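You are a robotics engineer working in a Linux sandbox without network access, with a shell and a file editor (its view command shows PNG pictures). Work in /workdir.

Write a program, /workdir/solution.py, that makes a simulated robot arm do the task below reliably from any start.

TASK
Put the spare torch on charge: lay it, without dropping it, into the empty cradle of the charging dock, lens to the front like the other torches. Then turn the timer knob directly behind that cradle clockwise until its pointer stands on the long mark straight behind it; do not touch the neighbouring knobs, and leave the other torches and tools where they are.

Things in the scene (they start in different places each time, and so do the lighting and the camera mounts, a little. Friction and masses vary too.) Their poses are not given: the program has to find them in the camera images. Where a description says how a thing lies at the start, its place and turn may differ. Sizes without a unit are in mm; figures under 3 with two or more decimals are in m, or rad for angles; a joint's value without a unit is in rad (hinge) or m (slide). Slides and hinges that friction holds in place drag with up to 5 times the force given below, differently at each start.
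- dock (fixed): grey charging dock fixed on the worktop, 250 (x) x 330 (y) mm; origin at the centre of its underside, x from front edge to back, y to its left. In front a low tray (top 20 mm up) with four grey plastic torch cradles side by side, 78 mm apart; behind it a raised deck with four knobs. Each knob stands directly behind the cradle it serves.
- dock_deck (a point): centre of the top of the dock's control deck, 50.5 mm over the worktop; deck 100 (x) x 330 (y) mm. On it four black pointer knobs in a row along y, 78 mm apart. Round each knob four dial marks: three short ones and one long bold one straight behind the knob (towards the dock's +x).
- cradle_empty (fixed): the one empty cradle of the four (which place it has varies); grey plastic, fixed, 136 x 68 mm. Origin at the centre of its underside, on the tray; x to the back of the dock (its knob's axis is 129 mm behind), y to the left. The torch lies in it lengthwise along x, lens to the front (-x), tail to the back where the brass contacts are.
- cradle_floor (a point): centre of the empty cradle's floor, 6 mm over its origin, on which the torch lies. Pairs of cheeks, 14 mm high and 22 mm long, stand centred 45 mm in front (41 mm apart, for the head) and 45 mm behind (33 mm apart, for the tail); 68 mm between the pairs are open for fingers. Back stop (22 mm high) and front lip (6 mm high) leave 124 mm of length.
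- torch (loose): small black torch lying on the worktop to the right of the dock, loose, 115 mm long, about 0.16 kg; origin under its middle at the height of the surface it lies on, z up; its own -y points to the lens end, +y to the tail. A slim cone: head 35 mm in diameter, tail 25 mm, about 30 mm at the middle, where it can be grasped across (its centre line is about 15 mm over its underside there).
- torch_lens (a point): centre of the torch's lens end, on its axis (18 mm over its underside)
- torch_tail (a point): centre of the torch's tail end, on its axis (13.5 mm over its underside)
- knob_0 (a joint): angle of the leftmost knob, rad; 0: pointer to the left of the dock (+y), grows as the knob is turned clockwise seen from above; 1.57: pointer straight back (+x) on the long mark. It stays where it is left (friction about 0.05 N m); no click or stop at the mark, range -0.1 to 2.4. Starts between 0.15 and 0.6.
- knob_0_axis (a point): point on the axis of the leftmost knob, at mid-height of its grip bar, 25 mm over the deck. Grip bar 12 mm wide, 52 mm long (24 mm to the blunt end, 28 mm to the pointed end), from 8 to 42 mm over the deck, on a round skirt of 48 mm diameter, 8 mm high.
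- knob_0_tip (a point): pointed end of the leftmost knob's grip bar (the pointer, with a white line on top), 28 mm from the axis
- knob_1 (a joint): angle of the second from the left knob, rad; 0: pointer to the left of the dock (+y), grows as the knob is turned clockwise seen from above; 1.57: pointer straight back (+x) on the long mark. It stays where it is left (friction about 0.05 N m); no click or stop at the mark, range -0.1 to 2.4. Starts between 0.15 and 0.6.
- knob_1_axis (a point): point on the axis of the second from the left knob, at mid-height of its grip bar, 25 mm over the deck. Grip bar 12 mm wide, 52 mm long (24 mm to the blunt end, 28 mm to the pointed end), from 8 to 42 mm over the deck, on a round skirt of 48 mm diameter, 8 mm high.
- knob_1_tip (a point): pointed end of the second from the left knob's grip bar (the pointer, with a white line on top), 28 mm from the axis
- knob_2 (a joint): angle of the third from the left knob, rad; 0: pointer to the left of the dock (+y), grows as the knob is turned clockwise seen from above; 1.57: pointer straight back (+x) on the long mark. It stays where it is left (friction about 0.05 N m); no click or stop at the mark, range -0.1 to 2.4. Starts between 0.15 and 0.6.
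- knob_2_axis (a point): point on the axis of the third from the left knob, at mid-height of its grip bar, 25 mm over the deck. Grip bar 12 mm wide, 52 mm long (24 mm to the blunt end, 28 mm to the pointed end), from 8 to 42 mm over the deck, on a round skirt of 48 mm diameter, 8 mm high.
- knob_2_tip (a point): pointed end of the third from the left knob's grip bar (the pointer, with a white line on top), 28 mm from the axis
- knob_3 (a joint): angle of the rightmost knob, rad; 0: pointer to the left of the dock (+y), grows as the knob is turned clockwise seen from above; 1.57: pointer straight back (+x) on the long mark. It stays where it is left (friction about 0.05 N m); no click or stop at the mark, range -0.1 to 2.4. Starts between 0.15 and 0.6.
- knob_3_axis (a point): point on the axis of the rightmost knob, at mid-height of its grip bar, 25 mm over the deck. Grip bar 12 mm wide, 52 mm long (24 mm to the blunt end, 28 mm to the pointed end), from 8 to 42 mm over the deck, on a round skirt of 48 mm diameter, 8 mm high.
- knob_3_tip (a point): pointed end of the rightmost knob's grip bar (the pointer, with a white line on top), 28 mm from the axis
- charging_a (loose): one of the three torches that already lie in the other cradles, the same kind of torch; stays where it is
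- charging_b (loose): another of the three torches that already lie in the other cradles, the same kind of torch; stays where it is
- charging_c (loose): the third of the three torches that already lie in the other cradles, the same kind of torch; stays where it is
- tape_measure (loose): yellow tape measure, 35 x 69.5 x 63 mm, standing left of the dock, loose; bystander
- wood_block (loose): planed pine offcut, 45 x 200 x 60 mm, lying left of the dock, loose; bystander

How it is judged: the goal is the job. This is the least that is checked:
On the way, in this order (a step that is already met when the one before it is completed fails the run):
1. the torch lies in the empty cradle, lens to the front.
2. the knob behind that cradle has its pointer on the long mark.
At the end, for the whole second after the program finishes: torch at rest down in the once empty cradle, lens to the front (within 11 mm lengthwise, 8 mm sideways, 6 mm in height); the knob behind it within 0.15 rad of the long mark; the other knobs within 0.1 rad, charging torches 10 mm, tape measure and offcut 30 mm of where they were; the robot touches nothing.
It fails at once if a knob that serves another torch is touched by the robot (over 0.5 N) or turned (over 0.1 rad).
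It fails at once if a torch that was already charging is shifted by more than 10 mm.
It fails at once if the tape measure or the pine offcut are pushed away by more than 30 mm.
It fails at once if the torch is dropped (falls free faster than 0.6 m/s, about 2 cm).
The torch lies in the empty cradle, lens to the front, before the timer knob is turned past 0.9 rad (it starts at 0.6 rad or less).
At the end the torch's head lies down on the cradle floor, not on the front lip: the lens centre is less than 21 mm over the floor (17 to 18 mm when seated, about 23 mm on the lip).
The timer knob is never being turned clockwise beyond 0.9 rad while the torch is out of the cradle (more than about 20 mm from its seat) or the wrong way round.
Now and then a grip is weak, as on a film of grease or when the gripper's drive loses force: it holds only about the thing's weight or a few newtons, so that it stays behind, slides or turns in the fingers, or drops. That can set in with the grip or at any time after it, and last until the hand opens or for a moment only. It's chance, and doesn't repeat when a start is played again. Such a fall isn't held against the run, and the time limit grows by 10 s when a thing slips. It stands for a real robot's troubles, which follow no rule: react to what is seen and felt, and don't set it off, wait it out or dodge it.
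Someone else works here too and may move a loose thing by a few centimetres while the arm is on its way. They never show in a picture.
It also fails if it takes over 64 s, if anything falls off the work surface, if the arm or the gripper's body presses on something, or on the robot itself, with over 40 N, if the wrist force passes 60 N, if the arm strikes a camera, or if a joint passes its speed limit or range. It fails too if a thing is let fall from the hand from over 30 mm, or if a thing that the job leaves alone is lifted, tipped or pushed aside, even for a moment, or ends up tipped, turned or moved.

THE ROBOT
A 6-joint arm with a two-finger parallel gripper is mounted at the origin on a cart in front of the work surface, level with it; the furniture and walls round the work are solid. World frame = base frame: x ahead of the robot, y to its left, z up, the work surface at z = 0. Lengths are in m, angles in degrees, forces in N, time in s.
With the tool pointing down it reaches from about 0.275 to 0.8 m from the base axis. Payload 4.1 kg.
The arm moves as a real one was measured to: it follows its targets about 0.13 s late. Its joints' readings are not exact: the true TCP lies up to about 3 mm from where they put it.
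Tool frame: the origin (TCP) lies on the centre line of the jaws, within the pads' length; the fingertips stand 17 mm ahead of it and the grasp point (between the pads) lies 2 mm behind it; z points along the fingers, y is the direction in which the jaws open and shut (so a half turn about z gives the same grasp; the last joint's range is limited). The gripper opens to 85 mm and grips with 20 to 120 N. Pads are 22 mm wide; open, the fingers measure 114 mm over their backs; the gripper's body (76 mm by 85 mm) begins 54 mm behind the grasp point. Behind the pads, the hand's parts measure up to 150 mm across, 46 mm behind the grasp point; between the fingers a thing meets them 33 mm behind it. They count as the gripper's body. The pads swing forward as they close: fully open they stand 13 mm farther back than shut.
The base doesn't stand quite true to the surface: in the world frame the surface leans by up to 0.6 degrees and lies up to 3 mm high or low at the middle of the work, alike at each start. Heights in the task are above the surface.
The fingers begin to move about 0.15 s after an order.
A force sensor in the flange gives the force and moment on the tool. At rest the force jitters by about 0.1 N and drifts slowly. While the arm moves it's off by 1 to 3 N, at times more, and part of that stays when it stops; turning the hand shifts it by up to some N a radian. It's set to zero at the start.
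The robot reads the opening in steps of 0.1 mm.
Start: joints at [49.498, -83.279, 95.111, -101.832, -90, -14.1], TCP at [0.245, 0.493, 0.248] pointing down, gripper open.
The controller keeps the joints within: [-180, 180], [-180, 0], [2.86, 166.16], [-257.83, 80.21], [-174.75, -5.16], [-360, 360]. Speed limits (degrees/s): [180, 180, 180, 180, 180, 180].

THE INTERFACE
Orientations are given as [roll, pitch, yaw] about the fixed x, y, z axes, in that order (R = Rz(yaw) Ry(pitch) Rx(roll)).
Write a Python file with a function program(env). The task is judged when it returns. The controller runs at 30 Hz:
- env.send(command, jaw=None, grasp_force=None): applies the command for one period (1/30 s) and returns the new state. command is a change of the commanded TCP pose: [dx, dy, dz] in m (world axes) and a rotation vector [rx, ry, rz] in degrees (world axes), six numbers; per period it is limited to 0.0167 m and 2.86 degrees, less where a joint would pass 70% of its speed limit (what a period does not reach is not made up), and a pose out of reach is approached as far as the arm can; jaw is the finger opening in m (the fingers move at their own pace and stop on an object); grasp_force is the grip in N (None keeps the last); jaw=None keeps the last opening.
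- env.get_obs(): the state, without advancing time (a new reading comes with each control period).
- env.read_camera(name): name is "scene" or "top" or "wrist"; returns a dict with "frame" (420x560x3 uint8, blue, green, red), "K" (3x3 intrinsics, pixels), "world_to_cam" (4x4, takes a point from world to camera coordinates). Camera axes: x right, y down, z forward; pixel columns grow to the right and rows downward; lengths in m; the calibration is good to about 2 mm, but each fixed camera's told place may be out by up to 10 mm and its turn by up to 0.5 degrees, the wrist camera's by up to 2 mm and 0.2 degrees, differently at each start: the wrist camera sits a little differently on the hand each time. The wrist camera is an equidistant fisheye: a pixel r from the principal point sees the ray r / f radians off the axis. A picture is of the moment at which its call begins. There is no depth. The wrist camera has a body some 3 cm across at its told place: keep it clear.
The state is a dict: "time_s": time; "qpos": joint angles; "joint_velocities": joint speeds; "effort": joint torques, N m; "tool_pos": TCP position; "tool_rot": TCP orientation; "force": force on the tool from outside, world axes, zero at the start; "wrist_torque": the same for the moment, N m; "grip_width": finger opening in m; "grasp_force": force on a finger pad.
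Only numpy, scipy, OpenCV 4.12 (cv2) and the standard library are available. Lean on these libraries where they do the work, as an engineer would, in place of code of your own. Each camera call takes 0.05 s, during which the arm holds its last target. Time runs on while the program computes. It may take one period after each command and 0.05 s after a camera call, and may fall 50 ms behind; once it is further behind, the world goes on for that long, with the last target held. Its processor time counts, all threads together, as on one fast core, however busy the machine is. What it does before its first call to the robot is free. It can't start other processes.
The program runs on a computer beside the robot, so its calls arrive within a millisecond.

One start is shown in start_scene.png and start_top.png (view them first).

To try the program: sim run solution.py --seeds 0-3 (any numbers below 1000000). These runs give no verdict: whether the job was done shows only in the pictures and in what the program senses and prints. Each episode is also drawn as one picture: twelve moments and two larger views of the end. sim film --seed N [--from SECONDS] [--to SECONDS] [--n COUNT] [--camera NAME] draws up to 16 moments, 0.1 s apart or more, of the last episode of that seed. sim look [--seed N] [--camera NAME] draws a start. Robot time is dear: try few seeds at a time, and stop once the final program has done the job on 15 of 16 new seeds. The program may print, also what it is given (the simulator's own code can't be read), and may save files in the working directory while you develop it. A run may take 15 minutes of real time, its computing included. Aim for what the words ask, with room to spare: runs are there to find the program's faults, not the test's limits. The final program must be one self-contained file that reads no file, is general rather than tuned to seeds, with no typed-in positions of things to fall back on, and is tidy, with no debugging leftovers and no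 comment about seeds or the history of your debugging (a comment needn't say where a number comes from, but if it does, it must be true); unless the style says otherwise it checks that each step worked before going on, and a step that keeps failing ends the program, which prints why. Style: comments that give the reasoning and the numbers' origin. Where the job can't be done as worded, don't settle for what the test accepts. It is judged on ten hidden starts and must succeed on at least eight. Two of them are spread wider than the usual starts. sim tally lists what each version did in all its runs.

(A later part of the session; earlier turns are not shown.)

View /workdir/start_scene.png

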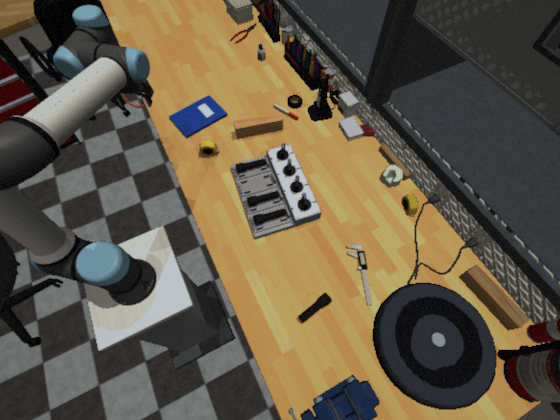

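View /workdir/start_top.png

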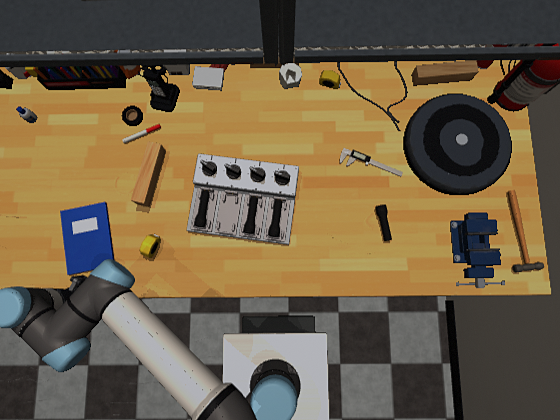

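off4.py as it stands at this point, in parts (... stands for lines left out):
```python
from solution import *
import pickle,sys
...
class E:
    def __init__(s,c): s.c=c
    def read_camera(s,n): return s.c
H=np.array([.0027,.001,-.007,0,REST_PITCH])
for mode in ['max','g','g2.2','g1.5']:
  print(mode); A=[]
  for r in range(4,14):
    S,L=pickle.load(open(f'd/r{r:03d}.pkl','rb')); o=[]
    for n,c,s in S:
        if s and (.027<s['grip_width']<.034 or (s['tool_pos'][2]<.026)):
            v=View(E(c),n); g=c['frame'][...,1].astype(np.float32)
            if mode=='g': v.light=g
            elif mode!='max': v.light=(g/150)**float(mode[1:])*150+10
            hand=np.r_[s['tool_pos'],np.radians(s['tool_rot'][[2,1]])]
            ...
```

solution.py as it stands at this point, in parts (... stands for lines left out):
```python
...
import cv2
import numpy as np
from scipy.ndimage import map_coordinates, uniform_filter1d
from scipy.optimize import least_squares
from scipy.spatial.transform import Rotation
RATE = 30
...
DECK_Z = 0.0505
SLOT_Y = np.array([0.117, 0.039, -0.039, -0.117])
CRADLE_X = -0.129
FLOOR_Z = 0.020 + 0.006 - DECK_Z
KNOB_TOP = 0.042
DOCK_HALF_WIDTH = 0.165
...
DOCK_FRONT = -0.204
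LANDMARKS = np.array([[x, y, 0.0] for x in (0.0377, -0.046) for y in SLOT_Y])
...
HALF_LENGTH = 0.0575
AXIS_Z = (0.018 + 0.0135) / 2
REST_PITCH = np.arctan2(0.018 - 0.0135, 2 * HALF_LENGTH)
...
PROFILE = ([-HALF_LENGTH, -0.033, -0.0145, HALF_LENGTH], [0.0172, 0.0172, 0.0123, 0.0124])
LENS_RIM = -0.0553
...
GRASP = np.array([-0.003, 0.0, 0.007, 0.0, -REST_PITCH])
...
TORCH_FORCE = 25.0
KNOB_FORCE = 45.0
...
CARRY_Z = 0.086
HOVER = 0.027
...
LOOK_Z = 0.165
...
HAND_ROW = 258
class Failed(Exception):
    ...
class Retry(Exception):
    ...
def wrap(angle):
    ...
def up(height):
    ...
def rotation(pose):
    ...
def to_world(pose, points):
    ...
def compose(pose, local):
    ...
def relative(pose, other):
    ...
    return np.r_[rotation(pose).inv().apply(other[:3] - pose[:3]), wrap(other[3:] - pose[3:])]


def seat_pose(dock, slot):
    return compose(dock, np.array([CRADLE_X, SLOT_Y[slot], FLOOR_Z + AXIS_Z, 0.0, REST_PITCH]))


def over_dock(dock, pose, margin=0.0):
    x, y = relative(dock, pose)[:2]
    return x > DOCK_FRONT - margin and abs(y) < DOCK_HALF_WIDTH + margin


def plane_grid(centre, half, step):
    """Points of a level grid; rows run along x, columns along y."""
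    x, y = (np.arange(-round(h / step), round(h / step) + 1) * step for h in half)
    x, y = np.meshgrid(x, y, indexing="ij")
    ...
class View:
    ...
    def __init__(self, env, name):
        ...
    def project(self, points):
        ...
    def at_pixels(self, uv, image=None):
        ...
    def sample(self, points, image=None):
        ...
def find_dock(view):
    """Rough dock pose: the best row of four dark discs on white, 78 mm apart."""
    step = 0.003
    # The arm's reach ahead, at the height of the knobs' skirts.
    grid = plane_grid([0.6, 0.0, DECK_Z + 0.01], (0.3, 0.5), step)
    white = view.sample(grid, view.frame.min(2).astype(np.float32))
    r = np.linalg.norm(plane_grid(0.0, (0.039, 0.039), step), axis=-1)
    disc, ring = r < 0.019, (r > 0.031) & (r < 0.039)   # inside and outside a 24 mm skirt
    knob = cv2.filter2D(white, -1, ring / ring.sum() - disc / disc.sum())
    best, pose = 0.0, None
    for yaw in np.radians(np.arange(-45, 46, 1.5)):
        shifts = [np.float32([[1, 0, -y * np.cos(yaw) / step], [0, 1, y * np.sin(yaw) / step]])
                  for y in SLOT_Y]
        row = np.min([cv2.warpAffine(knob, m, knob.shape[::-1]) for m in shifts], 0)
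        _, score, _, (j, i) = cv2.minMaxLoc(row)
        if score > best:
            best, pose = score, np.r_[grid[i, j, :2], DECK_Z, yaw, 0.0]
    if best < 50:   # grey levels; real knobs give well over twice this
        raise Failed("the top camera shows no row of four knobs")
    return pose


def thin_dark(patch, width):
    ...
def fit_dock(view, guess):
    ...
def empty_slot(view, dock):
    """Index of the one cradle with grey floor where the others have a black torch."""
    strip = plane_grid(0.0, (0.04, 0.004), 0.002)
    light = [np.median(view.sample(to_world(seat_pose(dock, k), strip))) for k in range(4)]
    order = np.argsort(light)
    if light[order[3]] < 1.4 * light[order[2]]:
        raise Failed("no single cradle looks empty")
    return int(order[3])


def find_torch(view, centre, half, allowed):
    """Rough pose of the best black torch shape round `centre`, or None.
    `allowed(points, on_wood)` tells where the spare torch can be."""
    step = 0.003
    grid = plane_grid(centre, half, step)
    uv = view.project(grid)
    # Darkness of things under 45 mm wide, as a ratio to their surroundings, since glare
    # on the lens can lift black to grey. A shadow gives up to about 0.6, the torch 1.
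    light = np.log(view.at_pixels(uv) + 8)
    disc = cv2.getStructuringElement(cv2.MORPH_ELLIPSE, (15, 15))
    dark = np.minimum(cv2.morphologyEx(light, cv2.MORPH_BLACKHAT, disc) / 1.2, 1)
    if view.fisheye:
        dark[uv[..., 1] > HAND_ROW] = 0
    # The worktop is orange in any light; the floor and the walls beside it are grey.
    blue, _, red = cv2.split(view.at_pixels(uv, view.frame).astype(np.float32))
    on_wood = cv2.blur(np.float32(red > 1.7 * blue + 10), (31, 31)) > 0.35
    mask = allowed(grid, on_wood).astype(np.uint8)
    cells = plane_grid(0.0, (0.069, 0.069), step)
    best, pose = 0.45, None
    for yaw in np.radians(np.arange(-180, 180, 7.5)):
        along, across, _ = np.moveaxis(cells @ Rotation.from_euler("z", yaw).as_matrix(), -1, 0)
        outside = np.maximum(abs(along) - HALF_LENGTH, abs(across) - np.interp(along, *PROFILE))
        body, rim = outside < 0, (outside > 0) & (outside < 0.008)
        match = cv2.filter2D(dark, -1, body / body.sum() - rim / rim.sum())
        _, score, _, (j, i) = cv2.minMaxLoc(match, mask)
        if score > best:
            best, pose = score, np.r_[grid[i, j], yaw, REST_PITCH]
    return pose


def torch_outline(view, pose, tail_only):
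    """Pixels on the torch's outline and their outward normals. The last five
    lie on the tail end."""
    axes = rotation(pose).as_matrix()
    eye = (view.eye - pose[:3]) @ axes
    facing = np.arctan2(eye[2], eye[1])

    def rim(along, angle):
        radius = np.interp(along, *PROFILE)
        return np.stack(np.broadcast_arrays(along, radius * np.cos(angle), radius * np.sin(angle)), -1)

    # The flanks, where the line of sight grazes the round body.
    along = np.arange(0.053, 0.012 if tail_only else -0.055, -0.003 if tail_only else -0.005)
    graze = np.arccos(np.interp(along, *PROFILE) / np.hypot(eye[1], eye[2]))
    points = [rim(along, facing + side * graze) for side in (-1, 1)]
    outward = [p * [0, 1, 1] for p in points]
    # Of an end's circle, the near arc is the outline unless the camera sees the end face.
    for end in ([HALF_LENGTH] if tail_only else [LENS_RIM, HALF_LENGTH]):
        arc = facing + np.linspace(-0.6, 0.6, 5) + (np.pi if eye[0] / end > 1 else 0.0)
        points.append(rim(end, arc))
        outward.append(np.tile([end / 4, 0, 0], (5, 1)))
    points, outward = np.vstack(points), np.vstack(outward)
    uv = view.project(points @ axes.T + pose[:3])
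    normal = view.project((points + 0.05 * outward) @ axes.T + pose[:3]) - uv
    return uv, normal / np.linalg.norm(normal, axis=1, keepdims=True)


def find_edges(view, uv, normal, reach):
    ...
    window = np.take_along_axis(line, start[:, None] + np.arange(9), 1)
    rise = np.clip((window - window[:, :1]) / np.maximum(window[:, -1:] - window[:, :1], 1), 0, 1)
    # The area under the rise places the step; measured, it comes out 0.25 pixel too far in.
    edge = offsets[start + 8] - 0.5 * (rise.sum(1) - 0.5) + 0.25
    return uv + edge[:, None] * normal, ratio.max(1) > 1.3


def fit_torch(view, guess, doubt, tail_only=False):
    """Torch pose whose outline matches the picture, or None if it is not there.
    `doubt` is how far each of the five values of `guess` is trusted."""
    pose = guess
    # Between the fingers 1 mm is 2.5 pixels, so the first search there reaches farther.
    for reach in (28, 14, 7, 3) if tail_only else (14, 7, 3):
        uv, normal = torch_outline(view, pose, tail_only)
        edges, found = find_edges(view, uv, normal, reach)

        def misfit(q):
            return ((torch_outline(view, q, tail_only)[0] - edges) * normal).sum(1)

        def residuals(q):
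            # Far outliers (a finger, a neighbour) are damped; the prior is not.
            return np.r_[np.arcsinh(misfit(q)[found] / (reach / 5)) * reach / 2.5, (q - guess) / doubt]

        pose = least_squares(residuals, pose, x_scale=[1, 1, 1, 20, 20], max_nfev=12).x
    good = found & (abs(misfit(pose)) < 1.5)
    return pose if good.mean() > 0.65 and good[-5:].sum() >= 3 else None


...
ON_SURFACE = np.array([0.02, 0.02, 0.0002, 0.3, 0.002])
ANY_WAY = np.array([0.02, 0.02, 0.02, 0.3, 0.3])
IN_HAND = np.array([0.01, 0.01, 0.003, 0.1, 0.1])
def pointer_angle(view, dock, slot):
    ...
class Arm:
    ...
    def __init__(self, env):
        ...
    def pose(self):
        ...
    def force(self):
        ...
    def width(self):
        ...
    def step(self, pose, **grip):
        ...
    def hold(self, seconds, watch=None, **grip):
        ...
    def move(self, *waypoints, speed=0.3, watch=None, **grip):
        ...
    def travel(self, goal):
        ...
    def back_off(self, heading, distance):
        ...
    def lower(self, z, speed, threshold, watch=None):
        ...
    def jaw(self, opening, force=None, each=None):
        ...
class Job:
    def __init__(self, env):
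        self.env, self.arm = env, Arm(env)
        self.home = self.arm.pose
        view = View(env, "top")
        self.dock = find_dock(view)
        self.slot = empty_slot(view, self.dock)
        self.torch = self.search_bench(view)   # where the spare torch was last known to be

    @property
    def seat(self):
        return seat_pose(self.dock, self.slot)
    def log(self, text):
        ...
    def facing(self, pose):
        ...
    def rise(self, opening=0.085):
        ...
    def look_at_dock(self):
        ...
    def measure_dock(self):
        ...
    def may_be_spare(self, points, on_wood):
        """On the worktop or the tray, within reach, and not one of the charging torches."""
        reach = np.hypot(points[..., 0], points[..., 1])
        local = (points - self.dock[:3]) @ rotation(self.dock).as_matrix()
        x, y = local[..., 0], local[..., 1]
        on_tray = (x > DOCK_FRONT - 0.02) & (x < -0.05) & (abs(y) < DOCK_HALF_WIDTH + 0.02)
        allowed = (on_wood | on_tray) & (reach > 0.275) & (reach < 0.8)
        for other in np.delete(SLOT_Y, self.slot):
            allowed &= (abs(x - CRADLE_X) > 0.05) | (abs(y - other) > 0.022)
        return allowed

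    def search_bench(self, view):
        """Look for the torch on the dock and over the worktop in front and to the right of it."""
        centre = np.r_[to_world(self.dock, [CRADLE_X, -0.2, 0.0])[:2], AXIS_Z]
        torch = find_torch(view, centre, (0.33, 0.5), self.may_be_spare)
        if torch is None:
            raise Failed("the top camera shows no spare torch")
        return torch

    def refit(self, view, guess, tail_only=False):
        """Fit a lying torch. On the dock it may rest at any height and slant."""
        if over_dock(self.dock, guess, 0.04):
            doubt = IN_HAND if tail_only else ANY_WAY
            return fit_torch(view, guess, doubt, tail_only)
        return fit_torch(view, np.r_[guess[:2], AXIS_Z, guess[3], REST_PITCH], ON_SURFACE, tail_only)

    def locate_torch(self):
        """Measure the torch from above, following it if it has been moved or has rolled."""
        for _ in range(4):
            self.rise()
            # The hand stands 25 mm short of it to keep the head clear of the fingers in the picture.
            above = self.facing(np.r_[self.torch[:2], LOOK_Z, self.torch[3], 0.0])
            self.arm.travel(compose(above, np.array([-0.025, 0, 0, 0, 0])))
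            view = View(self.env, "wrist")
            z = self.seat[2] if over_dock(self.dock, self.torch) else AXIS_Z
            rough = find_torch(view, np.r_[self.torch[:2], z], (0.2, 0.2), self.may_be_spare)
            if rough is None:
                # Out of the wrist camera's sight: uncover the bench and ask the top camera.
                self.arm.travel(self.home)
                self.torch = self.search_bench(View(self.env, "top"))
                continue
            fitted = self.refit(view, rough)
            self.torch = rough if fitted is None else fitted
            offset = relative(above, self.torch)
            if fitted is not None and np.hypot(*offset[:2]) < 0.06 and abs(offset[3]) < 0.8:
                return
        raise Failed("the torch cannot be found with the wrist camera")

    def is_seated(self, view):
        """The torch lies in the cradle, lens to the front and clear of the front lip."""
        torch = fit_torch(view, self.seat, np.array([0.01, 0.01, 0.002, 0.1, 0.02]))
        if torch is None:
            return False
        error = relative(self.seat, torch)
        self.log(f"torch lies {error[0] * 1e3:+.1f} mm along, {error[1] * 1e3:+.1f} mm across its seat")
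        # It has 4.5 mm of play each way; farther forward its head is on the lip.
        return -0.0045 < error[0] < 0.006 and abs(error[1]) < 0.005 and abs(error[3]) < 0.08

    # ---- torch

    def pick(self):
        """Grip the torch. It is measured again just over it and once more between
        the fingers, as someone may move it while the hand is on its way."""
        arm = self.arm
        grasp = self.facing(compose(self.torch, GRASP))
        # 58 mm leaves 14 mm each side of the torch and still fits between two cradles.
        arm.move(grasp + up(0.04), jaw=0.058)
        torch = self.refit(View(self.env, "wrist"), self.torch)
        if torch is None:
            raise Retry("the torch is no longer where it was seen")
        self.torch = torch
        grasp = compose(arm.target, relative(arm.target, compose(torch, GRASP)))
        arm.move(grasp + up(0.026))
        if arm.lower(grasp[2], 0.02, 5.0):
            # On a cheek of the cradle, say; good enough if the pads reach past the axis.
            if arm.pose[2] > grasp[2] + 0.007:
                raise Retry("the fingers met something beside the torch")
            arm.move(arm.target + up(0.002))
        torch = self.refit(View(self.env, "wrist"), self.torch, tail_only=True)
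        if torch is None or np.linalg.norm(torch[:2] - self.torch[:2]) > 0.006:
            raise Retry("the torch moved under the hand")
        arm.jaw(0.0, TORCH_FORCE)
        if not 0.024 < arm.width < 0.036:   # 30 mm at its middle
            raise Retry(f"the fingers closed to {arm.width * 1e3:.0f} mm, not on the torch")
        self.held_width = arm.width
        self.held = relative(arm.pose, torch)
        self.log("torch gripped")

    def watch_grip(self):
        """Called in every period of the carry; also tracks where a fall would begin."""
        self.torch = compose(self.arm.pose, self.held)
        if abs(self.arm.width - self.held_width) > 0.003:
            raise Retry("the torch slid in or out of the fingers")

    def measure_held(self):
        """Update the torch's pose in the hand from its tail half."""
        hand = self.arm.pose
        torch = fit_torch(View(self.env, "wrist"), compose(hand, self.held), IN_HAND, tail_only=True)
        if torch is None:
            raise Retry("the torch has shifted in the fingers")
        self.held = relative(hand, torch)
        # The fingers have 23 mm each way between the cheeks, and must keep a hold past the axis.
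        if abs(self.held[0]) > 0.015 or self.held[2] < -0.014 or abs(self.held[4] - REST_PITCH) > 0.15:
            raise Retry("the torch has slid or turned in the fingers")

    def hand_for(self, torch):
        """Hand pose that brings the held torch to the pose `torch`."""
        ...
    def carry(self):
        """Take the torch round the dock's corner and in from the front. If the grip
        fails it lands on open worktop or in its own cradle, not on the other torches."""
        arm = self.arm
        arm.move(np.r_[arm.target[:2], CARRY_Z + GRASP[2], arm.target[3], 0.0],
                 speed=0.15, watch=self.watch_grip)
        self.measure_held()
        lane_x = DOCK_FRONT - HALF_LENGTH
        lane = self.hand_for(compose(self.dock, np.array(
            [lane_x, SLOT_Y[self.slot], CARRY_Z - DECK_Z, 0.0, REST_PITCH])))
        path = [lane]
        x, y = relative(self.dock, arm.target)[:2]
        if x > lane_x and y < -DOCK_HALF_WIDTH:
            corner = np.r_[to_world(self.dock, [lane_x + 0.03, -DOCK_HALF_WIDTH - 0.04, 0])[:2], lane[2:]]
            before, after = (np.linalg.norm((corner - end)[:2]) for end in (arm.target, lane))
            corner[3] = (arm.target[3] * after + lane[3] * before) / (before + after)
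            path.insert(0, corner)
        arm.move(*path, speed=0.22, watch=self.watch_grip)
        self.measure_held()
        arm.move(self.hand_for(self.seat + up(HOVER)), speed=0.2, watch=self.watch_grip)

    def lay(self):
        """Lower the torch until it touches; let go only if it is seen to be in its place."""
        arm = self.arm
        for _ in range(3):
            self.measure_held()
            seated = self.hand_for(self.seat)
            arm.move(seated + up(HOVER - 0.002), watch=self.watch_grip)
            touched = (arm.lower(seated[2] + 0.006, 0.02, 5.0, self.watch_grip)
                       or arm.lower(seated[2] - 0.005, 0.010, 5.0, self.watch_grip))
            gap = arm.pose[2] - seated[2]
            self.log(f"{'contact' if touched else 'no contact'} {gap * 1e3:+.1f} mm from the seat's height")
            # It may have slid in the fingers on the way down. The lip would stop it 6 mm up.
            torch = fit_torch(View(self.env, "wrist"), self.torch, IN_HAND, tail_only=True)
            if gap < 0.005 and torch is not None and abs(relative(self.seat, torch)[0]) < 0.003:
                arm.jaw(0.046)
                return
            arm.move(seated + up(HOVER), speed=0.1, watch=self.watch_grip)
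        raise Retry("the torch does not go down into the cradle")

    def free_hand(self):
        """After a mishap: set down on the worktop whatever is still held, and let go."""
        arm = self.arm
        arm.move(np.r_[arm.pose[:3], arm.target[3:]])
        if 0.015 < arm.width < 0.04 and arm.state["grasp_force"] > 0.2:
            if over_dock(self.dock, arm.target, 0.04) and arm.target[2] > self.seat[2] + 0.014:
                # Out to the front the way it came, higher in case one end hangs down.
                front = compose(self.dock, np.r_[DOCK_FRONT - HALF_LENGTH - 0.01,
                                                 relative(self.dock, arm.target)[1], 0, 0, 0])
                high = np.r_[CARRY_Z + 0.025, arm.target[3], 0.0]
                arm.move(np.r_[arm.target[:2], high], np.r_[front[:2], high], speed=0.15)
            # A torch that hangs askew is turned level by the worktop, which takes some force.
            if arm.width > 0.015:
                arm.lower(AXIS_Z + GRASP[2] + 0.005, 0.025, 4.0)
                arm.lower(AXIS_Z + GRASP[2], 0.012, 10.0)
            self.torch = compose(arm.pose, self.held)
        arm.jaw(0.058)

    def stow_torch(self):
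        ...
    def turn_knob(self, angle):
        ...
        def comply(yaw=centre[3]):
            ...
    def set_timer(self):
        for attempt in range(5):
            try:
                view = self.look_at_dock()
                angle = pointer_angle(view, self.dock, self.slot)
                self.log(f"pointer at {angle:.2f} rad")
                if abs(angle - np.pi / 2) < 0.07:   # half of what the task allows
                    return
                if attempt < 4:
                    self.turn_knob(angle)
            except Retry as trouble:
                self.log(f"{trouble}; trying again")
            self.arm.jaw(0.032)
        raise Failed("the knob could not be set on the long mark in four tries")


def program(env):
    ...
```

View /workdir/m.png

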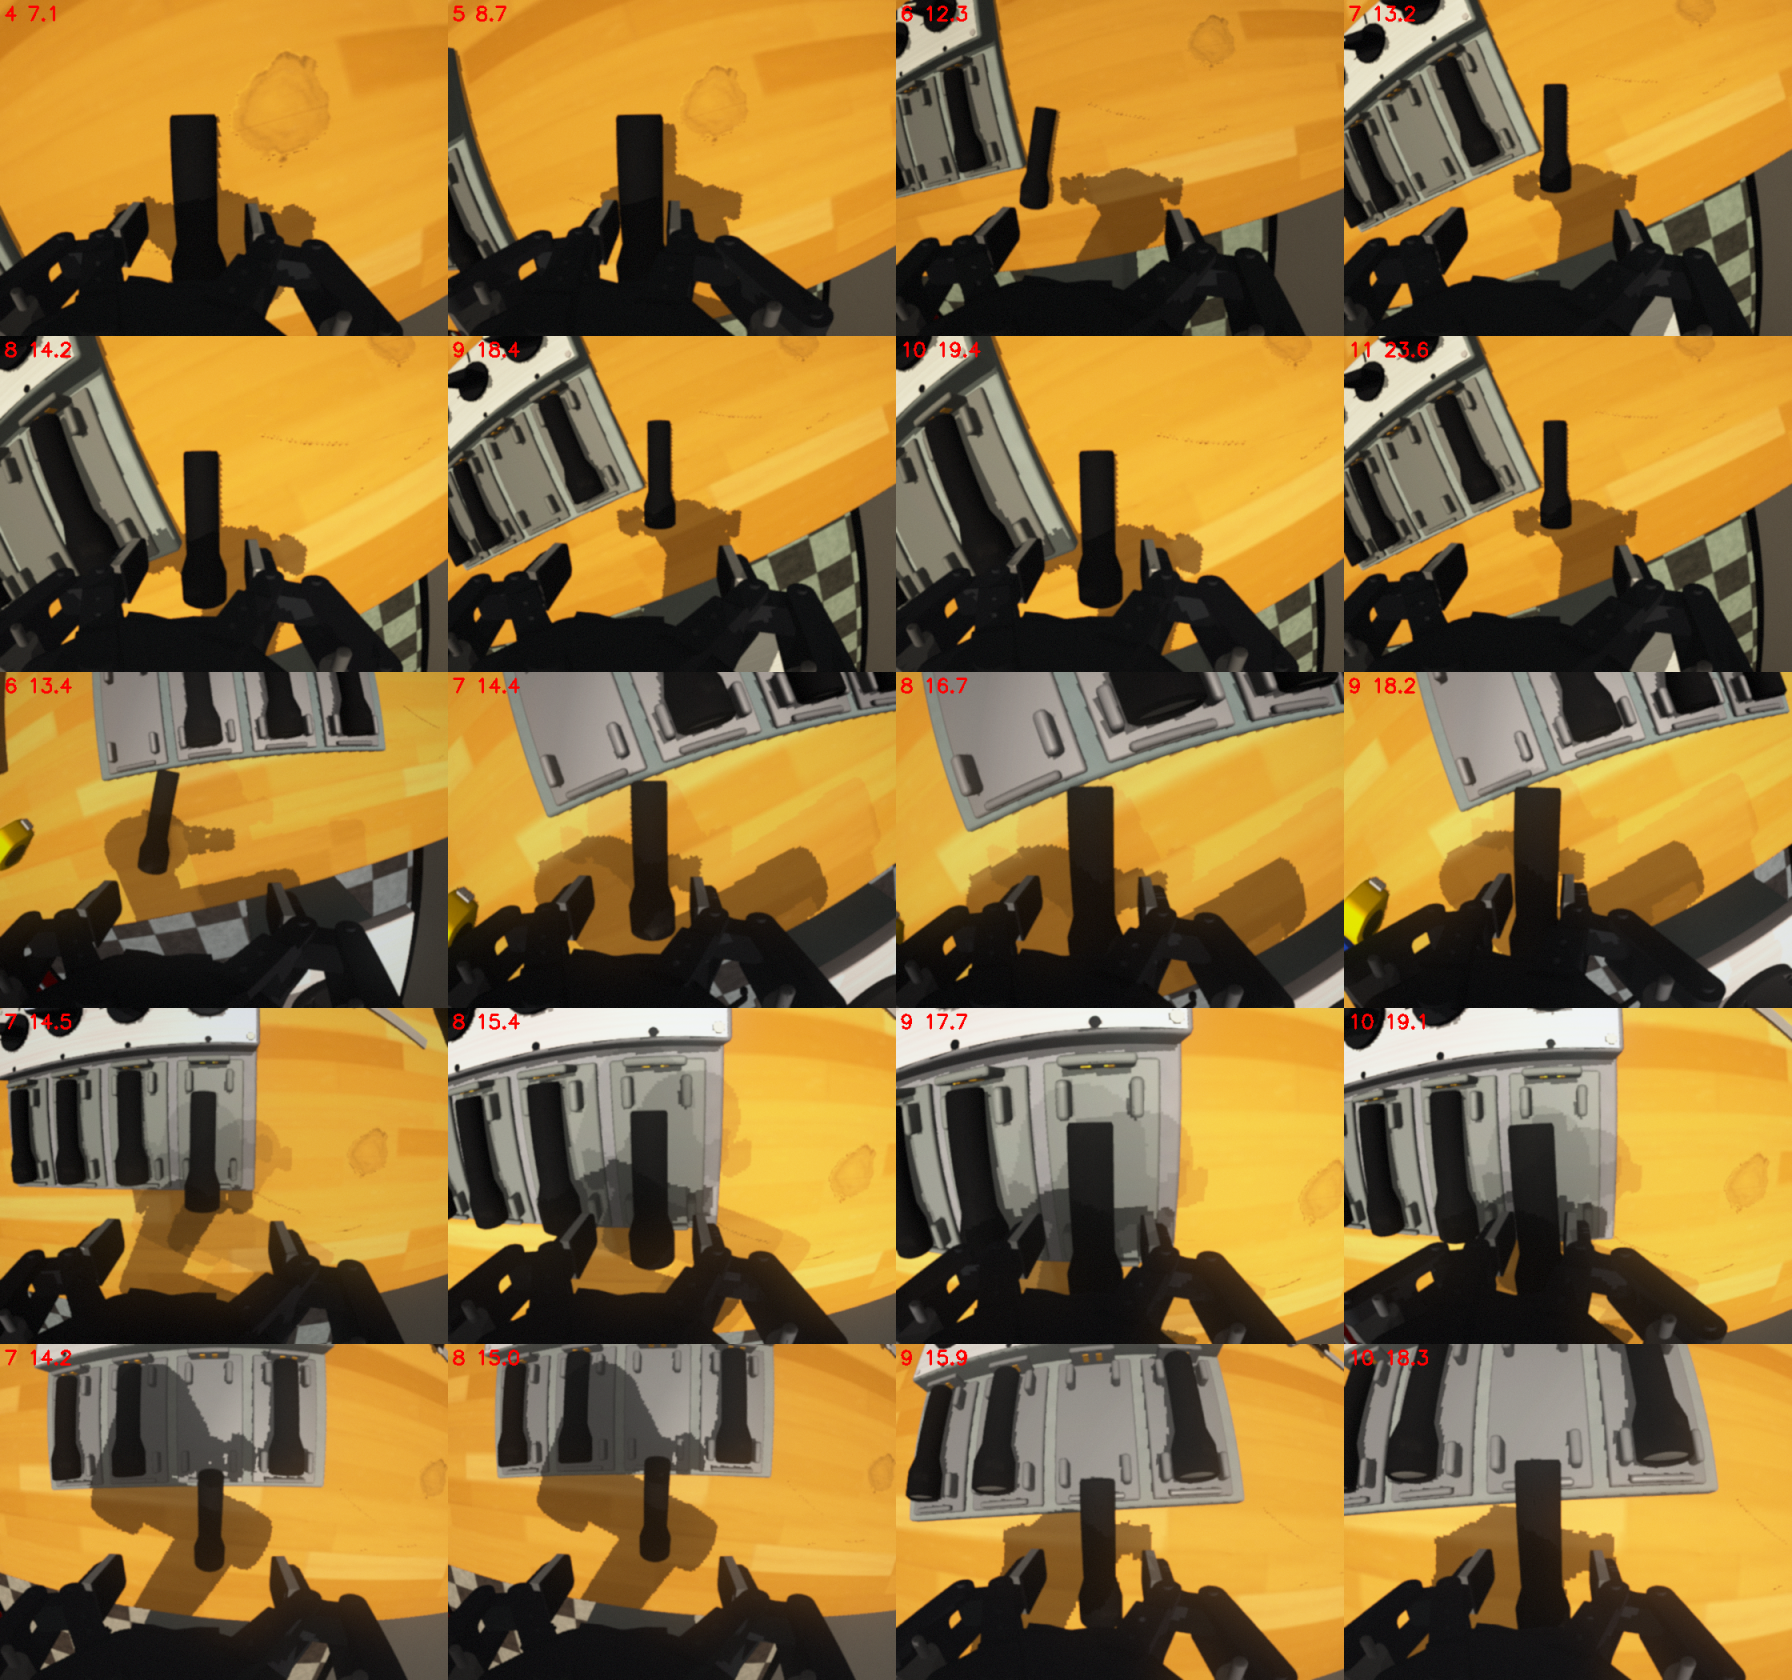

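```bash
cd /workdir; python3 - <<'E'
s=open('solution.py').read()
def rep(a,b):
    global s
    assert s.count(a)==1,a
    s=s.replace(a,b)
rep('''def over_dock(dock, pose, margin=0.0):
    x, y = relative(dock, pose)[:2]
    return x > DOCK_FRONT - margin and abs(y) < DOCK_HALF_WIDTH + margin
''','''def dock_xy(dock, points):
    """Dock x and y of a pose or of an array of points."""
    local = (points[..., :3] - dock[:3]) @ rotation(dock).as_matrix()
    return local[..., 0], local[..., 1]


def over_dock(dock, points, margin):
    x, y = dock_xy(dock, points)
    return (x > DOCK_FRONT - margin) & (abs(y) < DOCK_HALF_WIDTH + margin)
''')
rep('''        local = (points - self.dock[:3]) @ rotation(self.dock).as_matrix()
        x, y = local[..., 0], local[..., 1]
        on_tray = (x > DOCK_FRONT - 0.02) & (x < -0.05) & (abs(y) < DOCK_HALF_WIDTH + 0.02)
''','''        x, y = dock_xy(self.dock, points)
        on_tray = over_dock(self.dock, points, 0.02) & (x < -0.05)
''')
rep("if over_dock(self.dock, self.torch) else","if over_dock(self.dock, self.torch, 0.0) else")
rep("x, y = relative(self.dock, arm.target)[:2]","x, y = dock_xy(self.dock, arm.target)")
rep("relative(self.dock, arm.target)[1], 0, 0, 0])","dock_xy(self.dock, arm.target)[1], 0, 0, 0])")
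rep('''    def pick(self):
''','''    def room_for_fingers(self):
        """How far along the torch the grasp must move for the open fingers to miss the dock."""
        if self.torch[2] < AXIS_Z + 0.008:   # on the worktop, not propped on the tray
            for shift in (0.0, 0.015, -0.015, 0.03, -0.03, 0.042, -0.042, 0.052):
                # Pads 22 mm wide, fingers 87 mm over their backs at this opening.
                fingers = plane_grid([GRASP[0] + shift, 0.0, 0.0], (0.012, 0.044), 0.004)
                if not over_dock(self.dock, to_world(self.torch, fingers), 0.001).any():
                    return shift
        return 0.0

    def pull_clear(self):
        """Shift a torch that is held off its middle 35 mm straight away from the dock."""
        x, y = dock_xy(self.dock, self.torch)
        away = np.array([min(x - DOCK_FRONT, 0), y - np.clip(y, -DOCK_HALF_WIDTH, DOCK_HALF_WIDTH), 0])
        away = rotation(self.dock).apply(0.035 * away / max(np.linalg.norm(away), 1e-6))
        self.arm.move(self.arm.target + np.r_[away, 0, 0] + up(0.004), speed=0.1)

    def pick(self):
''')
rep('''        grasp = self.facing(compose(self.torch, GRASP))
''','''        shift = self.room_for_fingers()
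        hold = GRASP + [shift, 0, 0, 0, 0]
        grasp = self.facing(compose(self.torch, hold))
''')
rep("relative(arm.target, compose(torch, GRASP))","relative(arm.target, compose(torch, hold))")
rep('''        if not 0.024 < arm.width < 0.036:   # 30 mm at its middle
''','''        if not 0.022 < arm.width < 0.037:   # 25 mm at the tail, 35 mm at the head
''')
rep('''        self.log("torch gripped")
''','''        if shift:
            self.pull_clear()
            raise Retry("the torch lay too near the dock for a grip at its middle")
        self.log("torch gripped")
''')
rep("return -0.0045 < error[0] < 0.006 and","return -0.004 < error[0] < 0.006 and")
rep("            self.arm.jaw(0.032)\n","            self.arm.jaw(max(0.032, min(self.arm.width + 0.01, 0.045)))\n")
rep("[CRADLE_X, -0.2, 0.0])[:2], AXIS_Z]","[CRADLE_X, -0.25, 0.0])[:2], AXIS_Z]")
open('solution.py','w').write(s)
E
sed -e 's/    if best < 50: /    print("dock",round(best),end=" ")\n    if best < 50: /' -e 's/^    order = np.argsort(light)/    order = np.argsort(light); print(np.round(light),end=" ")/' -e 's/best, pose = 0.45, None/best, pose = 0.0, None/' -e 's/^            best, pose = score, np.r_\[grid\[i, j\], yaw, REST_PITCH\]/&; global B; B=best/' solution.py > s2.py
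cat > off5.py <<'E'
import s2
from s2 import *
import pickle
class E:
    def __init__(s,c): s.c=c
    def read_camera(s,n): return s.c
for r in range(3,22):
    S,L=pickle.load(open(f'd/r{r:03d}.pkl','rb')); V=[View(E(c),n) for n,c,_ in S]
    j=Job.__new__(Job); j.dock=find_dock(V[0]); j.slot=empty_slot(V[0],j.dock); t=j.search_bench(V[0]); b=s2.B
    m=j.may_be_spare; j.may_be_spare=lambda p,w:m(p,w)&(np.linalg.norm(p[...,:2]-t[:2],axis=-1)>.08); t2=j.search_bench(V[0]); b2=s2.B
    d=fit_dock(V[1],j.dock); find_torch(V[2],t[:3],(.2,.2),m)
    print(f'torch {b:.2f} next {b2:.2f} wrist {s2.B:.2f}',t[:2].round(2),t2[:2].round(2),d[:4].round(3),(relative(j.dock,d)*1e3).round()[:4])
E
python3 off5.py
mk(){ cat solution.py tail.py inj.py > $1.py; echo "TRIG=lambda s,t:$2; DUR=$3; JAW=$4" >> $1.py; }
mk id "after(1,0.5,s)" 2 0.0335; sim run id.py --seeds 17
mk ia "t>0.35" 12 0.036; sim run ia.py --seeds 19
```

```text
dock 181 [ 22.  22. 133.  23.] torch 0.84 next 0.44 wrist 0.22 [ 0.38 -0.34] [0.57 0.25] [ 0.62   0.121  0.05  -0.135] [-8.  6. -0. -4.]
dock 157 [ 26.  26. 166.  26.] torch 0.82 next 0.48 wrist 0.84 [ 0.45 -0.3 ] [0.58 0.18] [0.661 0.076 0.05  0.034] [-2. 10. -0.  8.]
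dock 179 [ 27. 150.  26.  26.] torch 0.86 next 0.47 wrist 0.85 [ 0.45 -0.16] [0.56 0.2 ] [ 0.636  0.076  0.048 -0.114] [11.  5. -3. 17.]
dock 143 [126.  25.  25.  24.] torch 0.70 next 0.45 wrist 0.77 [ 0.55 -0.31] [0.6  0.07] [0.68  0.109 0.05  0.146] [ 7. -9. -1. 15.]
dock 159 [ 20. 149.  22.  22.] torch 0.72 next 0.44 wrist 0.77 [ 0.58 -0.32] [0.55 0.01] [ 0.632  0.118  0.05  -0.114] [-10.   2.  -1.  17.]
dock 172 [ 25.  25.  24. 162.] torch 0.80 next 0.50 wrist 0.83 [ 0.39 -0.36] [0.56 0.13] [ 0.631  0.005  0.048 -0.056] [ 4.  5. -2. -4.]
dock 131 [ 51. 134.  51.  54.] torch 0.77 next 0.39 wrist 0.85 [ 0.38 -0.33] [0.58 0.25] [ 0.651  0.124  0.051 -0.027] [-0.  4.  0. -1.]
dock 183 [ 27.  28. 181.  28.] torch 0.79 next 0.50 wrist 0.85 [ 0.47 -0.36] [0.65 0.36] [0.652 0.147 0.05  0.096] [-1.  9. -1. 17.]
dock 164 [118.  20.  20.  20.] torch 0.77 next 0.49 wrist 0.84 [ 0.47 -0.36] [0.6  0.08] [ 0.676  0.034  0.05  -0.07 ] [-2.  1. -0.  9.]
dock 166 [ 63.  60. 158.  59.] torch 0.74 next 0.39 wrist 0.77 [ 0.44 -0.31] [ 0.61 -0.5 ] [ 0.655 -0.008  0.049 -0.095] [ 1.  1. -2. 10.]
dock 181 [ 24.  24.  24. 172.] torch 0.73 next 0.48 wrist 0.73 [ 0.49 -0.24] [0.6  0.21] [0.675 0.09  0.05  0.092] [-9. -2. -1. 14.]
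dock 153 [ 22.  22. 113.  23.] torch 0.78 next 0.40 wrist 0.71 [ 0.41 -0.37] [ 0.65 -0.46] [ 0.593 -0.017  0.049 -0.131] [11.  5. -2. -0.]
dock 186 [ 25.  25.  25. 140.] torch 0.80 next 0.47 wrist 0.85 [ 0.38 -0.35] [0.58 0.13] [ 0.656  0.077  0.051 -0.087] [-1. -2.  0. 18.]
dock 165 [ 54. 143.  52.  54.] torch 0.74 next 0.38 wrist 0.86 [ 0.5  -0.29] [0.56 0.06] [ 0.629  0.088  0.051 -0.062] [-10.  -2.   0.  17.]
dock 162 [ 27.  27. 138.  26.] torch 0.75 next 0.45 wrist 0.74 [ 0.51 -0.27] [ 0.58 -0.06] [0.643 0.052 0.05  0.117] [  0. -11.  -1.  12.]
dock 143 [157.  59.  58.  60.] torch 0.76 next 0.39 wrist 0.80 [ 0.42 -0.22] [0.54 0.01] [ 0.628  0.035  0.051 -0.127] [ 1. -1.  0.  4.]
dock 178 [ 25.  25.  25. 149.] torch 0.83 next 0.52 wrist 0.85 [ 0.56 -0.29] [0.59 0.02] [ 0.669 -0.011  0.05  -0.036] [  6.  10.  -1. -10.]
dock 135 [ 51.  48. 131.  51.] torch 0.78 next 0.38 wrist 0.83 [ 0.44 -0.25] [0.53 0.21] [ 0.617  0.082  0.051 -0.032] [11. -2.  0. -6.]
dock 156 [ 23.  23. 140.  23.] torch 0.81 next 0.58 wrist 0.86 [ 0.42 -0.3 ] [0.68 0.38] [ 0.615  0.15   0.051 -0.117] [-3. -4.  0. 13.]
seed 17: ran (34.62 s, 0.22 s of it while the program computed)
  peaks (forces smoothed over 0.04 s; joint_speed as a share of its limit): {'wrist_N': 9.97, 'joint_speed': 0.42}
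  printed:
      2.3 s  dock measured; cradle 2 from the left is empty
      7.5 s  torch gripped
        held [-2.5  1.5 -7.7 -4.7 78.5]
      INJECT 9.12 [ 0.435 -0.217  0.093]
      9.3 s  the torch slid in or out of the fingers; trying again
     16.0 s  torch gripped
        held [ 2.8  1.5 -5.8 -2.2 74.3]
        held [ 2.8  1.4 -5.5 -0.8 82.8]
        held [ 2.7  1.4 -5.1 -1.4 88.7]
     22.7 s  contact +2.2 mm from the seat's height
     24.8 s  torch lies +0.6 mm along, -0.2 mm across its seat
     24.9 s  pointer at 0.44 rad
     33.3 s  pointer at 1.56 rad
     33.3 s  done: torch in its cradle, timer on the long mark
    /workdir/d/r022.pkl
seed 17 drawn, picture: /workdir/pics/film_23_17.png
1 run
seed 19: ran (37.99 s, 0.21 s of it while the program computed)
  peaks (forces smoothed over 0.04 s; joint_speed as a share of its limit): {'wrist_N': 11.83, 'joint_speed': 0.44}
  printed:
      1.9 s  dock measured; cradle 0 from the left is empty
      7.7 s  torch gripped
      INJECT 7.92 [ 0.483 -0.261  0.028]
      8.1 s  the torch slid in or out of the fingers; trying again
     14.9 s  torch gripped
        held [  2.7   2.1  -6.1 -15.   81.9]
        held [  2.7   2.   -6.  -13.4  84.3]
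        held [  2.7   2.   -5.5 -13.1  93.7]
     23.2 s  contact +1.5 mm from the seat's height
     25.3 s  the torch is not down in its cradle; trying again
     28.1 s  torch lies +2.1 mm along, -0.6 mm across its seat
     28.2 s  pointer at 0.38 rad
     36.6 s  pointer at 1.57 rad
     36.6 s  done: torch in its cradle, timer on the long mark
    /workdir/d/r023.pkl
seed 19 drawn, picture: /workdir/pics/film_24_19.png
1 run
```

```bash
cd /workdir; cat > off6.py <<'E'
import solution as s
from solution import *
import pickle,sys
np.set_printoptions(precision=1,suppress=True,linewidth=190)
class E:
    def __init__(s,c): s.c=c
    def read_camera(s,n): return s.c
ims=[]
import glob
for f in sorted(glob.glob('d/r*.pkl'))[1:]:
    S,L=pickle.load(open(f,'rb')); V=[View(E(c),n) for n,c,_ in S]
    d=find_dock(V[0]); k=empty_slot(V[0],d); d=fit_dock(V[1],d); seat=seat_pose(d,k); o=[]
    for i in range(3,len(S)):
        if S[i][0]=='wrist' and np.linalg.norm(S[i][2]['tool_pos']-S[1][2]['tool_pos'])<.02:
            v=V[i]; p=fit_torch(v,seat,np.array([0.01, 0.01, 0.002, 0.1, 0.02])); q=seat if p is None else p
            uv,n=torch_outline(v,q,False); e,fd=find_edges(v,uv,n,3); g=fd&(abs(((e-uv)*n).sum(1))<1.5)
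            o.append(f"{'NONE' if p is None else ''}{relative(seat,q)[0]*1e3:+.1f} {g.mean():.2f} {g[-5:].sum()}")
            if p is None or (f.endswith('023.pkl')):
                c=uv.mean(0).astype(int); x0,y0=c[0]-40,c[1]-100
                im=cv2.resize(cv2.convertScaleAbs(v.frame[y0:y0+200,x0:x0+80],alpha=2),None,fx=4,fy=4)
                for a,b,gg in zip(uv,e,fd):
                    cv2.circle(im,tuple(((a-[x0,y0]+.5)*4).astype(int)),1,(0,0,255),-1); cv2.circle(im,tuple(((b-[x0,y0]+.5)*4).astype(int)),2,(0,255,0) if gg else (255,0,0),-1)
                ims.append(im)
    print(f,o)
if ims: cv2.imwrite('m.png',np.hstack(ims[:6]))
E
python3 off6.py
```

View /workdir/m.png

```text
d/r003.pkl ['+0.8 1.00 5', '+0.8 0.96 5', '+1.0 0.98 5']
d/r004.pkl ['+0.1 1.00 5', '+0.4 1.00 5', '+0.1 1.00 5']
d/r005.pkl ['+0.4 0.94 5', '+0.4 0.94 5', '+0.5 0.94 5']
d/r006.pkl ['+0.1 1.00 5', '+0.1 1.00 5', '+0.0 1.00 5']
d/r007.pkl ['+0.7 0.96 5', '+0.8 0.96 5', '+0.7 0.96 5']
d/r008.pkl ['+0.5 1.00 5', '+0.5 1.00 5', '+0.5 1.00 5']
d/r009.pkl ['+0.0 1.00 5', '-0.0 0.98 5', '-0.1 1.00 5']
d/r010.pkl ['+1.0 0.98 5', '+1.0 0.98 5', '+1.0 1.00 5']
d/r011.pkl ['-4.7 1.00 5', '-4.7 0.96 5', '+0.1 1.00 5', '+0.2 1.00 5', '+0.4 1.00 5']
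d/r012.pkl ['+1.0 1.00 5', '+1.0 1.00 5', '+1.2 1.00 5']
d/r013.pkl ['+0.9 0.98 5', '+1.0 0.96 5', '+1.0 0.96 5']
d/r014.pkl ['+0.4 1.00 5', '+0.3 1.00 5', '+0.4 1.00 5']
d/r015.pkl ['+3.0 1.00 5', '+3.2 1.00 5', '+3.2 1.00 5']
d/r016.pkl ['+0.8 1.00 5', '+0.7 1.00 5', '+0.9 1.00 5']
d/r017.pkl ['+0.3 1.00 5', '+0.3 1.00 5', '+0.3 1.00 5']
d/r018.pkl ['+1.6 0.93 5', '+1.5 0.93 5', '+1.7 0.93 5']
d/r019.pkl ['+1.2 0.96 4', '+1.3 0.94 4', '+1.6 0.96 5']
d/r020.pkl []
d/r021.pkl ['+0.3 0.96 5', '+0.3 0.96 5', '+0.2 0.96 5', '+0.2 0.96 5']
d/r022.pkl ['+0.6 1.00 5', '+0.6 1.00 5', '+0.7 1.00 5']
d/r023.pkl ['NONE+0.0 0.85 2', '+2.1 0.96 3', '+1.9 0.96 3', '+1.7 0.96 3']
```

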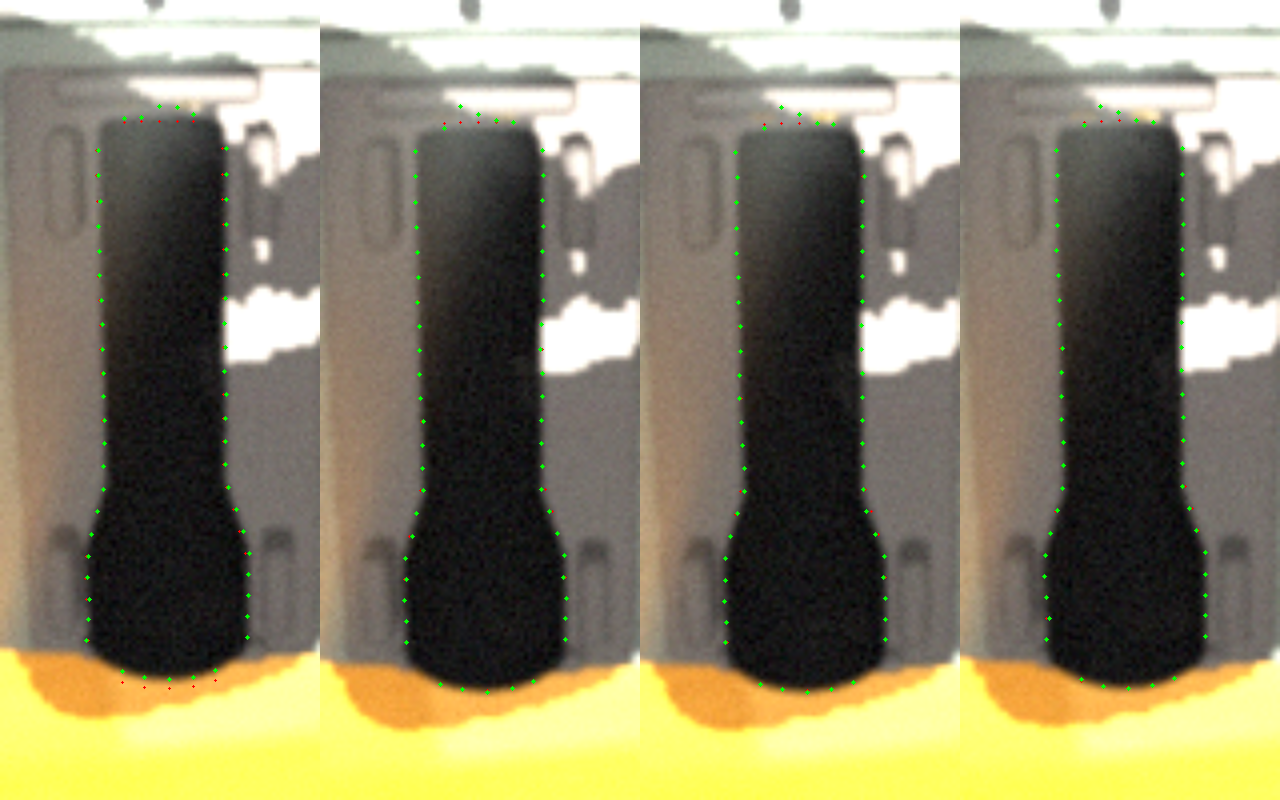

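```bash
cd /workdir; python3 - <<'E'
import pickle,glob,numpy as np,itertools
for f in sorted(glob.glob('d/r*.pkl'))[2:]:
    S,L=pickle.load(open(f,'rb'))
    w=[(round(s['grip_width']*1e3,1),s['time_s']) for s in L if s['grasp_force']>18 and s['grip_width']>.02]
    print(f,[(k,len(list(g))) for k,g in itertools.groupby(w,lambda x:x[0])])
E
```

```text
d/r004.pkl [(29.5, 218)]
d/r005.pkl [(29.5, 218)]
d/r006.pkl [(29.6, 1), (29.5, 245)]
d/r007.pkl [(29.6, 256)]
d/r008.pkl [(29.5, 1), (29.3, 229)]
d/r009.pkl [(29.6, 6), (29.5, 234)]
d/r010.pkl [(29.6, 229)]
d/r011.pkl [(29.6, 7), (29.5, 176), (28.7, 59), (29.5, 185)]
d/r012.pkl [(29.7, 1), (29.6, 210)]
d/r013.pkl [(29.5, 195)]
d/r014.pkl [(30.3, 64), (30.8, 219)]
d/r015.pkl [(30.2, 144)]
d/r016.pkl [(30.2, 241)]
d/r017.pkl [(30.2, 294)]
d/r018.pkl [(30.2, 91), (30.9, 1), (30.8, 177)]
d/r019.pkl [(30.3, 115), (33.3, 1), (32.7, 1), (32.6, 3), (32.4, 3), (30.6, 1), (30.5, 173)]
d/r020.pkl [(30.2, 1), (30.0, 54)]
d/r021.pkl [(30.3, 238)]
d/r022.pkl [(30.2, 1), (30.0, 8), (29.3, 45), (30.2, 203)]
d/r023.pkl [(30.2, 7), (29.7, 9), (30.2, 251)]
```

```bash
cd /workdir; python3 - <<'E'
s=open('solution.py').read()
def rep(a,b):
    global s
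    assert s.count(a)==1,a
    s=s.replace(a,b)
rep('''def torch_outline(view, pose, tail_only):
    """Pixels on the torch's outline and their outward normals. The last five
    lie on the tail end."""''','''# Parts of the outline: places along the axis at which the flanks are sought, and ends.
# With the torch between the fingers, only its tail half shows.
WHOLE = np.arange(-0.052, 0.054, 0.005), [LENS_RIM, HALF_LENGTH]
TAIL_HALF = np.arange(0.014, 0.054, 0.003), [HALF_LENGTH]
TAIL_FLANKS = TAIL_HALF[0], []


def torch_outline(view, pose, part):
    """Pixels on the torch's outline and their outward normals: flanks, then five per end."""
    along, ends = part''')
rep('''    along = np.arange(0.053, 0.012 if tail_only else -0.055, -0.003 if tail_only else -0.005)
''','')
rep("for end in ([HALF_LENGTH] if tail_only else [LENS_RIM, HALF_LENGTH]):","for end in ends:")
rep("def fit_torch(view, guess, doubt, tail_only=False):","def fit_torch(view, guess, doubt, part=WHOLE):")
rep("(28, 14, 7, 3) if tail_only else (14, 7, 3)","(28, 14, 7, 3) if part is TAIL_HALF else (14, 7, 3)")
rep("torch_outline(view, pose, tail_only)\n","torch_outline(view, pose, part)\n")
rep("torch_outline(view, q, tail_only)","torch_outline(view, q, part)")
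rep('''    return pose if good.mean() > 0.65 and good[-5:].sum() >= 3 else None
''','''    # One clear end fixes it lengthwise; a smudge on the lens may hide the other.
    ends = good[2 * len(part[0]):].reshape(-1, 5).sum(1)
    return pose if good.mean() > 0.65 and (not ends.size or ends.max() >= 3) else None
''')
rep("def refit(self, view, guess, tail_only=False):","def refit(self, view, guess, part=WHOLE):")
rep('''            doubt = IN_HAND if tail_only else ANY_WAY
            return fit_torch(view, guess, doubt, tail_only)
''','''            return fit_torch(view, guess, ANY_WAY if part is WHOLE else IN_HAND, part)
''')
rep("REST_PITCH], ON_SURFACE, tail_only)","REST_PITCH], ON_SURFACE, part)")
rep("self.torch, tail_only=True)","self.torch, TAIL_HALF)")
rep('''        self.held_width = arm.width
        self.held = relative(arm.pose, torch)
''','''        self.held, self.held_width, self.tail_seen = relative(arm.pose, torch), arm.width, False
''')
rep('''    def measure_held(self):
        """Update the torch's pose in the hand from its tail half."""
        hand = self.arm.pose
        torch = fit_torch(View(self.env, "wrist"), compose(hand, self.held), IN_HAND, tail_only=True)
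        if torch is None:
            raise Retry("the torch has shifted in the fingers")
        self.held = relative(hand, torch)
''','''    def see_held(self):
        """World pose of the held torch as the wrist camera sees it, or None."""
        # The cone cannot slide lengthwise without changing the fingers' opening (measured:
        # 0.7 mm for 5 mm). While that stands, the tail end, which is hard to make out over
        # the shadowed cradle, need not be found again.
        steady = self.tail_seen and abs(self.arm.width - self.held_width) < 0.00015
        return fit_torch(View(self.env, "wrist"), compose(self.arm.pose, self.held), IN_HAND,
                         TAIL_FLANKS if steady else TAIL_HALF)

    def measure_held(self):
        """Update the torch's pose in the hand; give up this grip if it has shifted far."""
        torch = self.see_held()
        if torch is None:
            raise Retry("the torch has shifted in the fingers")
        self.held, self.held_width, self.tail_seen = relative(self.arm.pose, torch), self.arm.width, True
''')
rep('''torch = fit_torch(View(self.env, "wrist"), self.torch, IN_HAND, tail_only=True)''','torch = self.see_held()')
rep('''        on_tray = over_dock(self.dock, points, 0.02) & (x < -0.05)
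        allowed = (on_wood | on_tray) & (reach > 0.275) & (reach < 0.8)
''','''        allowed = np.where(over_dock(self.dock, points, 0.02), x < CRADLE_X + 0.04, on_wood)
        allowed |= on_wood & ~over_dock(self.dock, points, 0.0)
        allowed &= (reach > 0.275) & (reach < 0.8) & (y < DOCK_HALF_WIDTH + 0.02)
''')
rep('''        """On the worktop or the tray, within reach, and not one of the charging torches."""''',
'''        """On the worktop or among the cradles, within reach, and not a charging torch."""''')
rep('''        allowed = np.where(over_dock(self.dock, points, 0.02), x < CRADLE_X + 0.04, on_wood)
        allowed |= on_wood & ~over_dock(self.dock, points, 0.0)
        allowed &= (reach > 0.275) & (reach < 0.8) & (y < DOCK_HALF_WIDTH + 0.02)
''','''        on_tray = over_dock(self.dock, points, 0.02) & (x < CRADLE_X + 0.04)
        # Not beside the dock's left flank, where the offcut has a dark side.
        on_wood = on_wood & ~over_dock(self.dock, points, 0.0) & ((y < 0) | (x < CRADLE_X))
        allowed = (on_tray | on_wood) & (reach > 0.275) & (reach < 0.8)
''')
rep("best, pose = 0.45, None","best, pose = 0.5, None   # measured: the torch scores 0.7 to 0.86")
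rep('''        self.torch = self.search_bench(view)   # where the spare torch was last known to be
''','''        self.torch = self.search_bench(view)   # where the spare torch was last known to be
        # While it is gripped: its pose in the hand, the fingers' opening when that was
        # measured, and whether its tail end has been seen since the fingers closed.
        self.held, self.held_width, self.tail_seen = -GRASP, 0.0, False
''')
open('solution.py','w').write(s)
E
cat > off7.py <<'E'
from solution import *
import pickle
class E:
    def __init__(s,c): s.c=c
    def read_camera(s,n): return s.c
S,L=pickle.load(open('d/r020.pkl','rb')); V=[View(E(c),n) for n,c,_ in S]
j=Job.__new__(Job); j.dock=find_dock(V[0]); j.slot=empty_slot(V[0],j.dock); j.dock=fit_dock(V[1],j.dock)
g=find_torch(V[7],np.array([.42,-.15,AXIS_Z]),(.2,.2),j.may_be_spare); j.torch=j.refit(V[7],g); print(j.torch,j.room_for_fingers())
E
python3 off7.py
cat solution.py tail.py > ia.py; cat >> ia.py <<'E'
_r=Job.room_for_fingers; N=[0]
def r(self):
    N[0]+=1
    return 0.042 if N[0]==1 else _r(self)
Job.room_for_fingers=r
E
sim run ia.py --seeds 19
mk(){ cat solution.py tail.py inj.py > $1.py; echo "TRIG=lambda s,t:$2; DUR=$3; JAW=$4" >> $1.py; }
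cat solution.py tail.py > ib.py; cat >> ib.py <<'E'
_m=Job.measure_held; N=[0]
def m(self):
    N[0]+=1
    if N[0]==3: raise Retry('INJECT shifted at hover')
    _m(self)
Job.measure_held=m
E
sim run ib.py --seeds 20
```

```text
[ 0.41586532 -0.09723757  0.01853943 -0.44078687 -0.02934833] -0.042
seed 19: ran (36.58 s, 0.23 s of it while the program computed)
  peaks (forces smoothed over 0.04 s; joint_speed as a share of its limit): {'wrist_N': 11.98, 'joint_speed': 0.44}
  printed:
      1.9 s  dock measured; cradle 0 from the left is empty
      8.7 s  the torch lay too near the dock for a grip at its middle; trying again
     16.0 s  torch gripped
        held [  2.8   2.2  -6.3 -16.4  65.8]
        held [  2.9   2.1  -6.2 -14.6  63.5]
        held [  3.5   2.1  -5.9 -15.5  70. ]
     24.5 s  contact +0.8 mm from the seat's height
     26.7 s  torch lies +0.4 mm along, -0.5 mm across its seat
     26.7 s  pointer at 0.38 rad
     35.2 s  pointer at 1.57 rad
     35.2 s  done: torch in its cradle, timer on the long mark
    /workdir/d/r024.pkl
seed 19 drawn, picture: /workdir/pics/film_25_19.png
1 run
seed 20: ran (1.56 s, 0.21 s of it while the program computed)
  peaks (forces smoothed over 0.04 s; joint_speed as a share of its limit): {'wrist_N': 0.02, 'joint_speed': 0.0}
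  printed:
    stopped: the top camera shows no spare torch
    /workdir/d/r025.pkl
1 run
```

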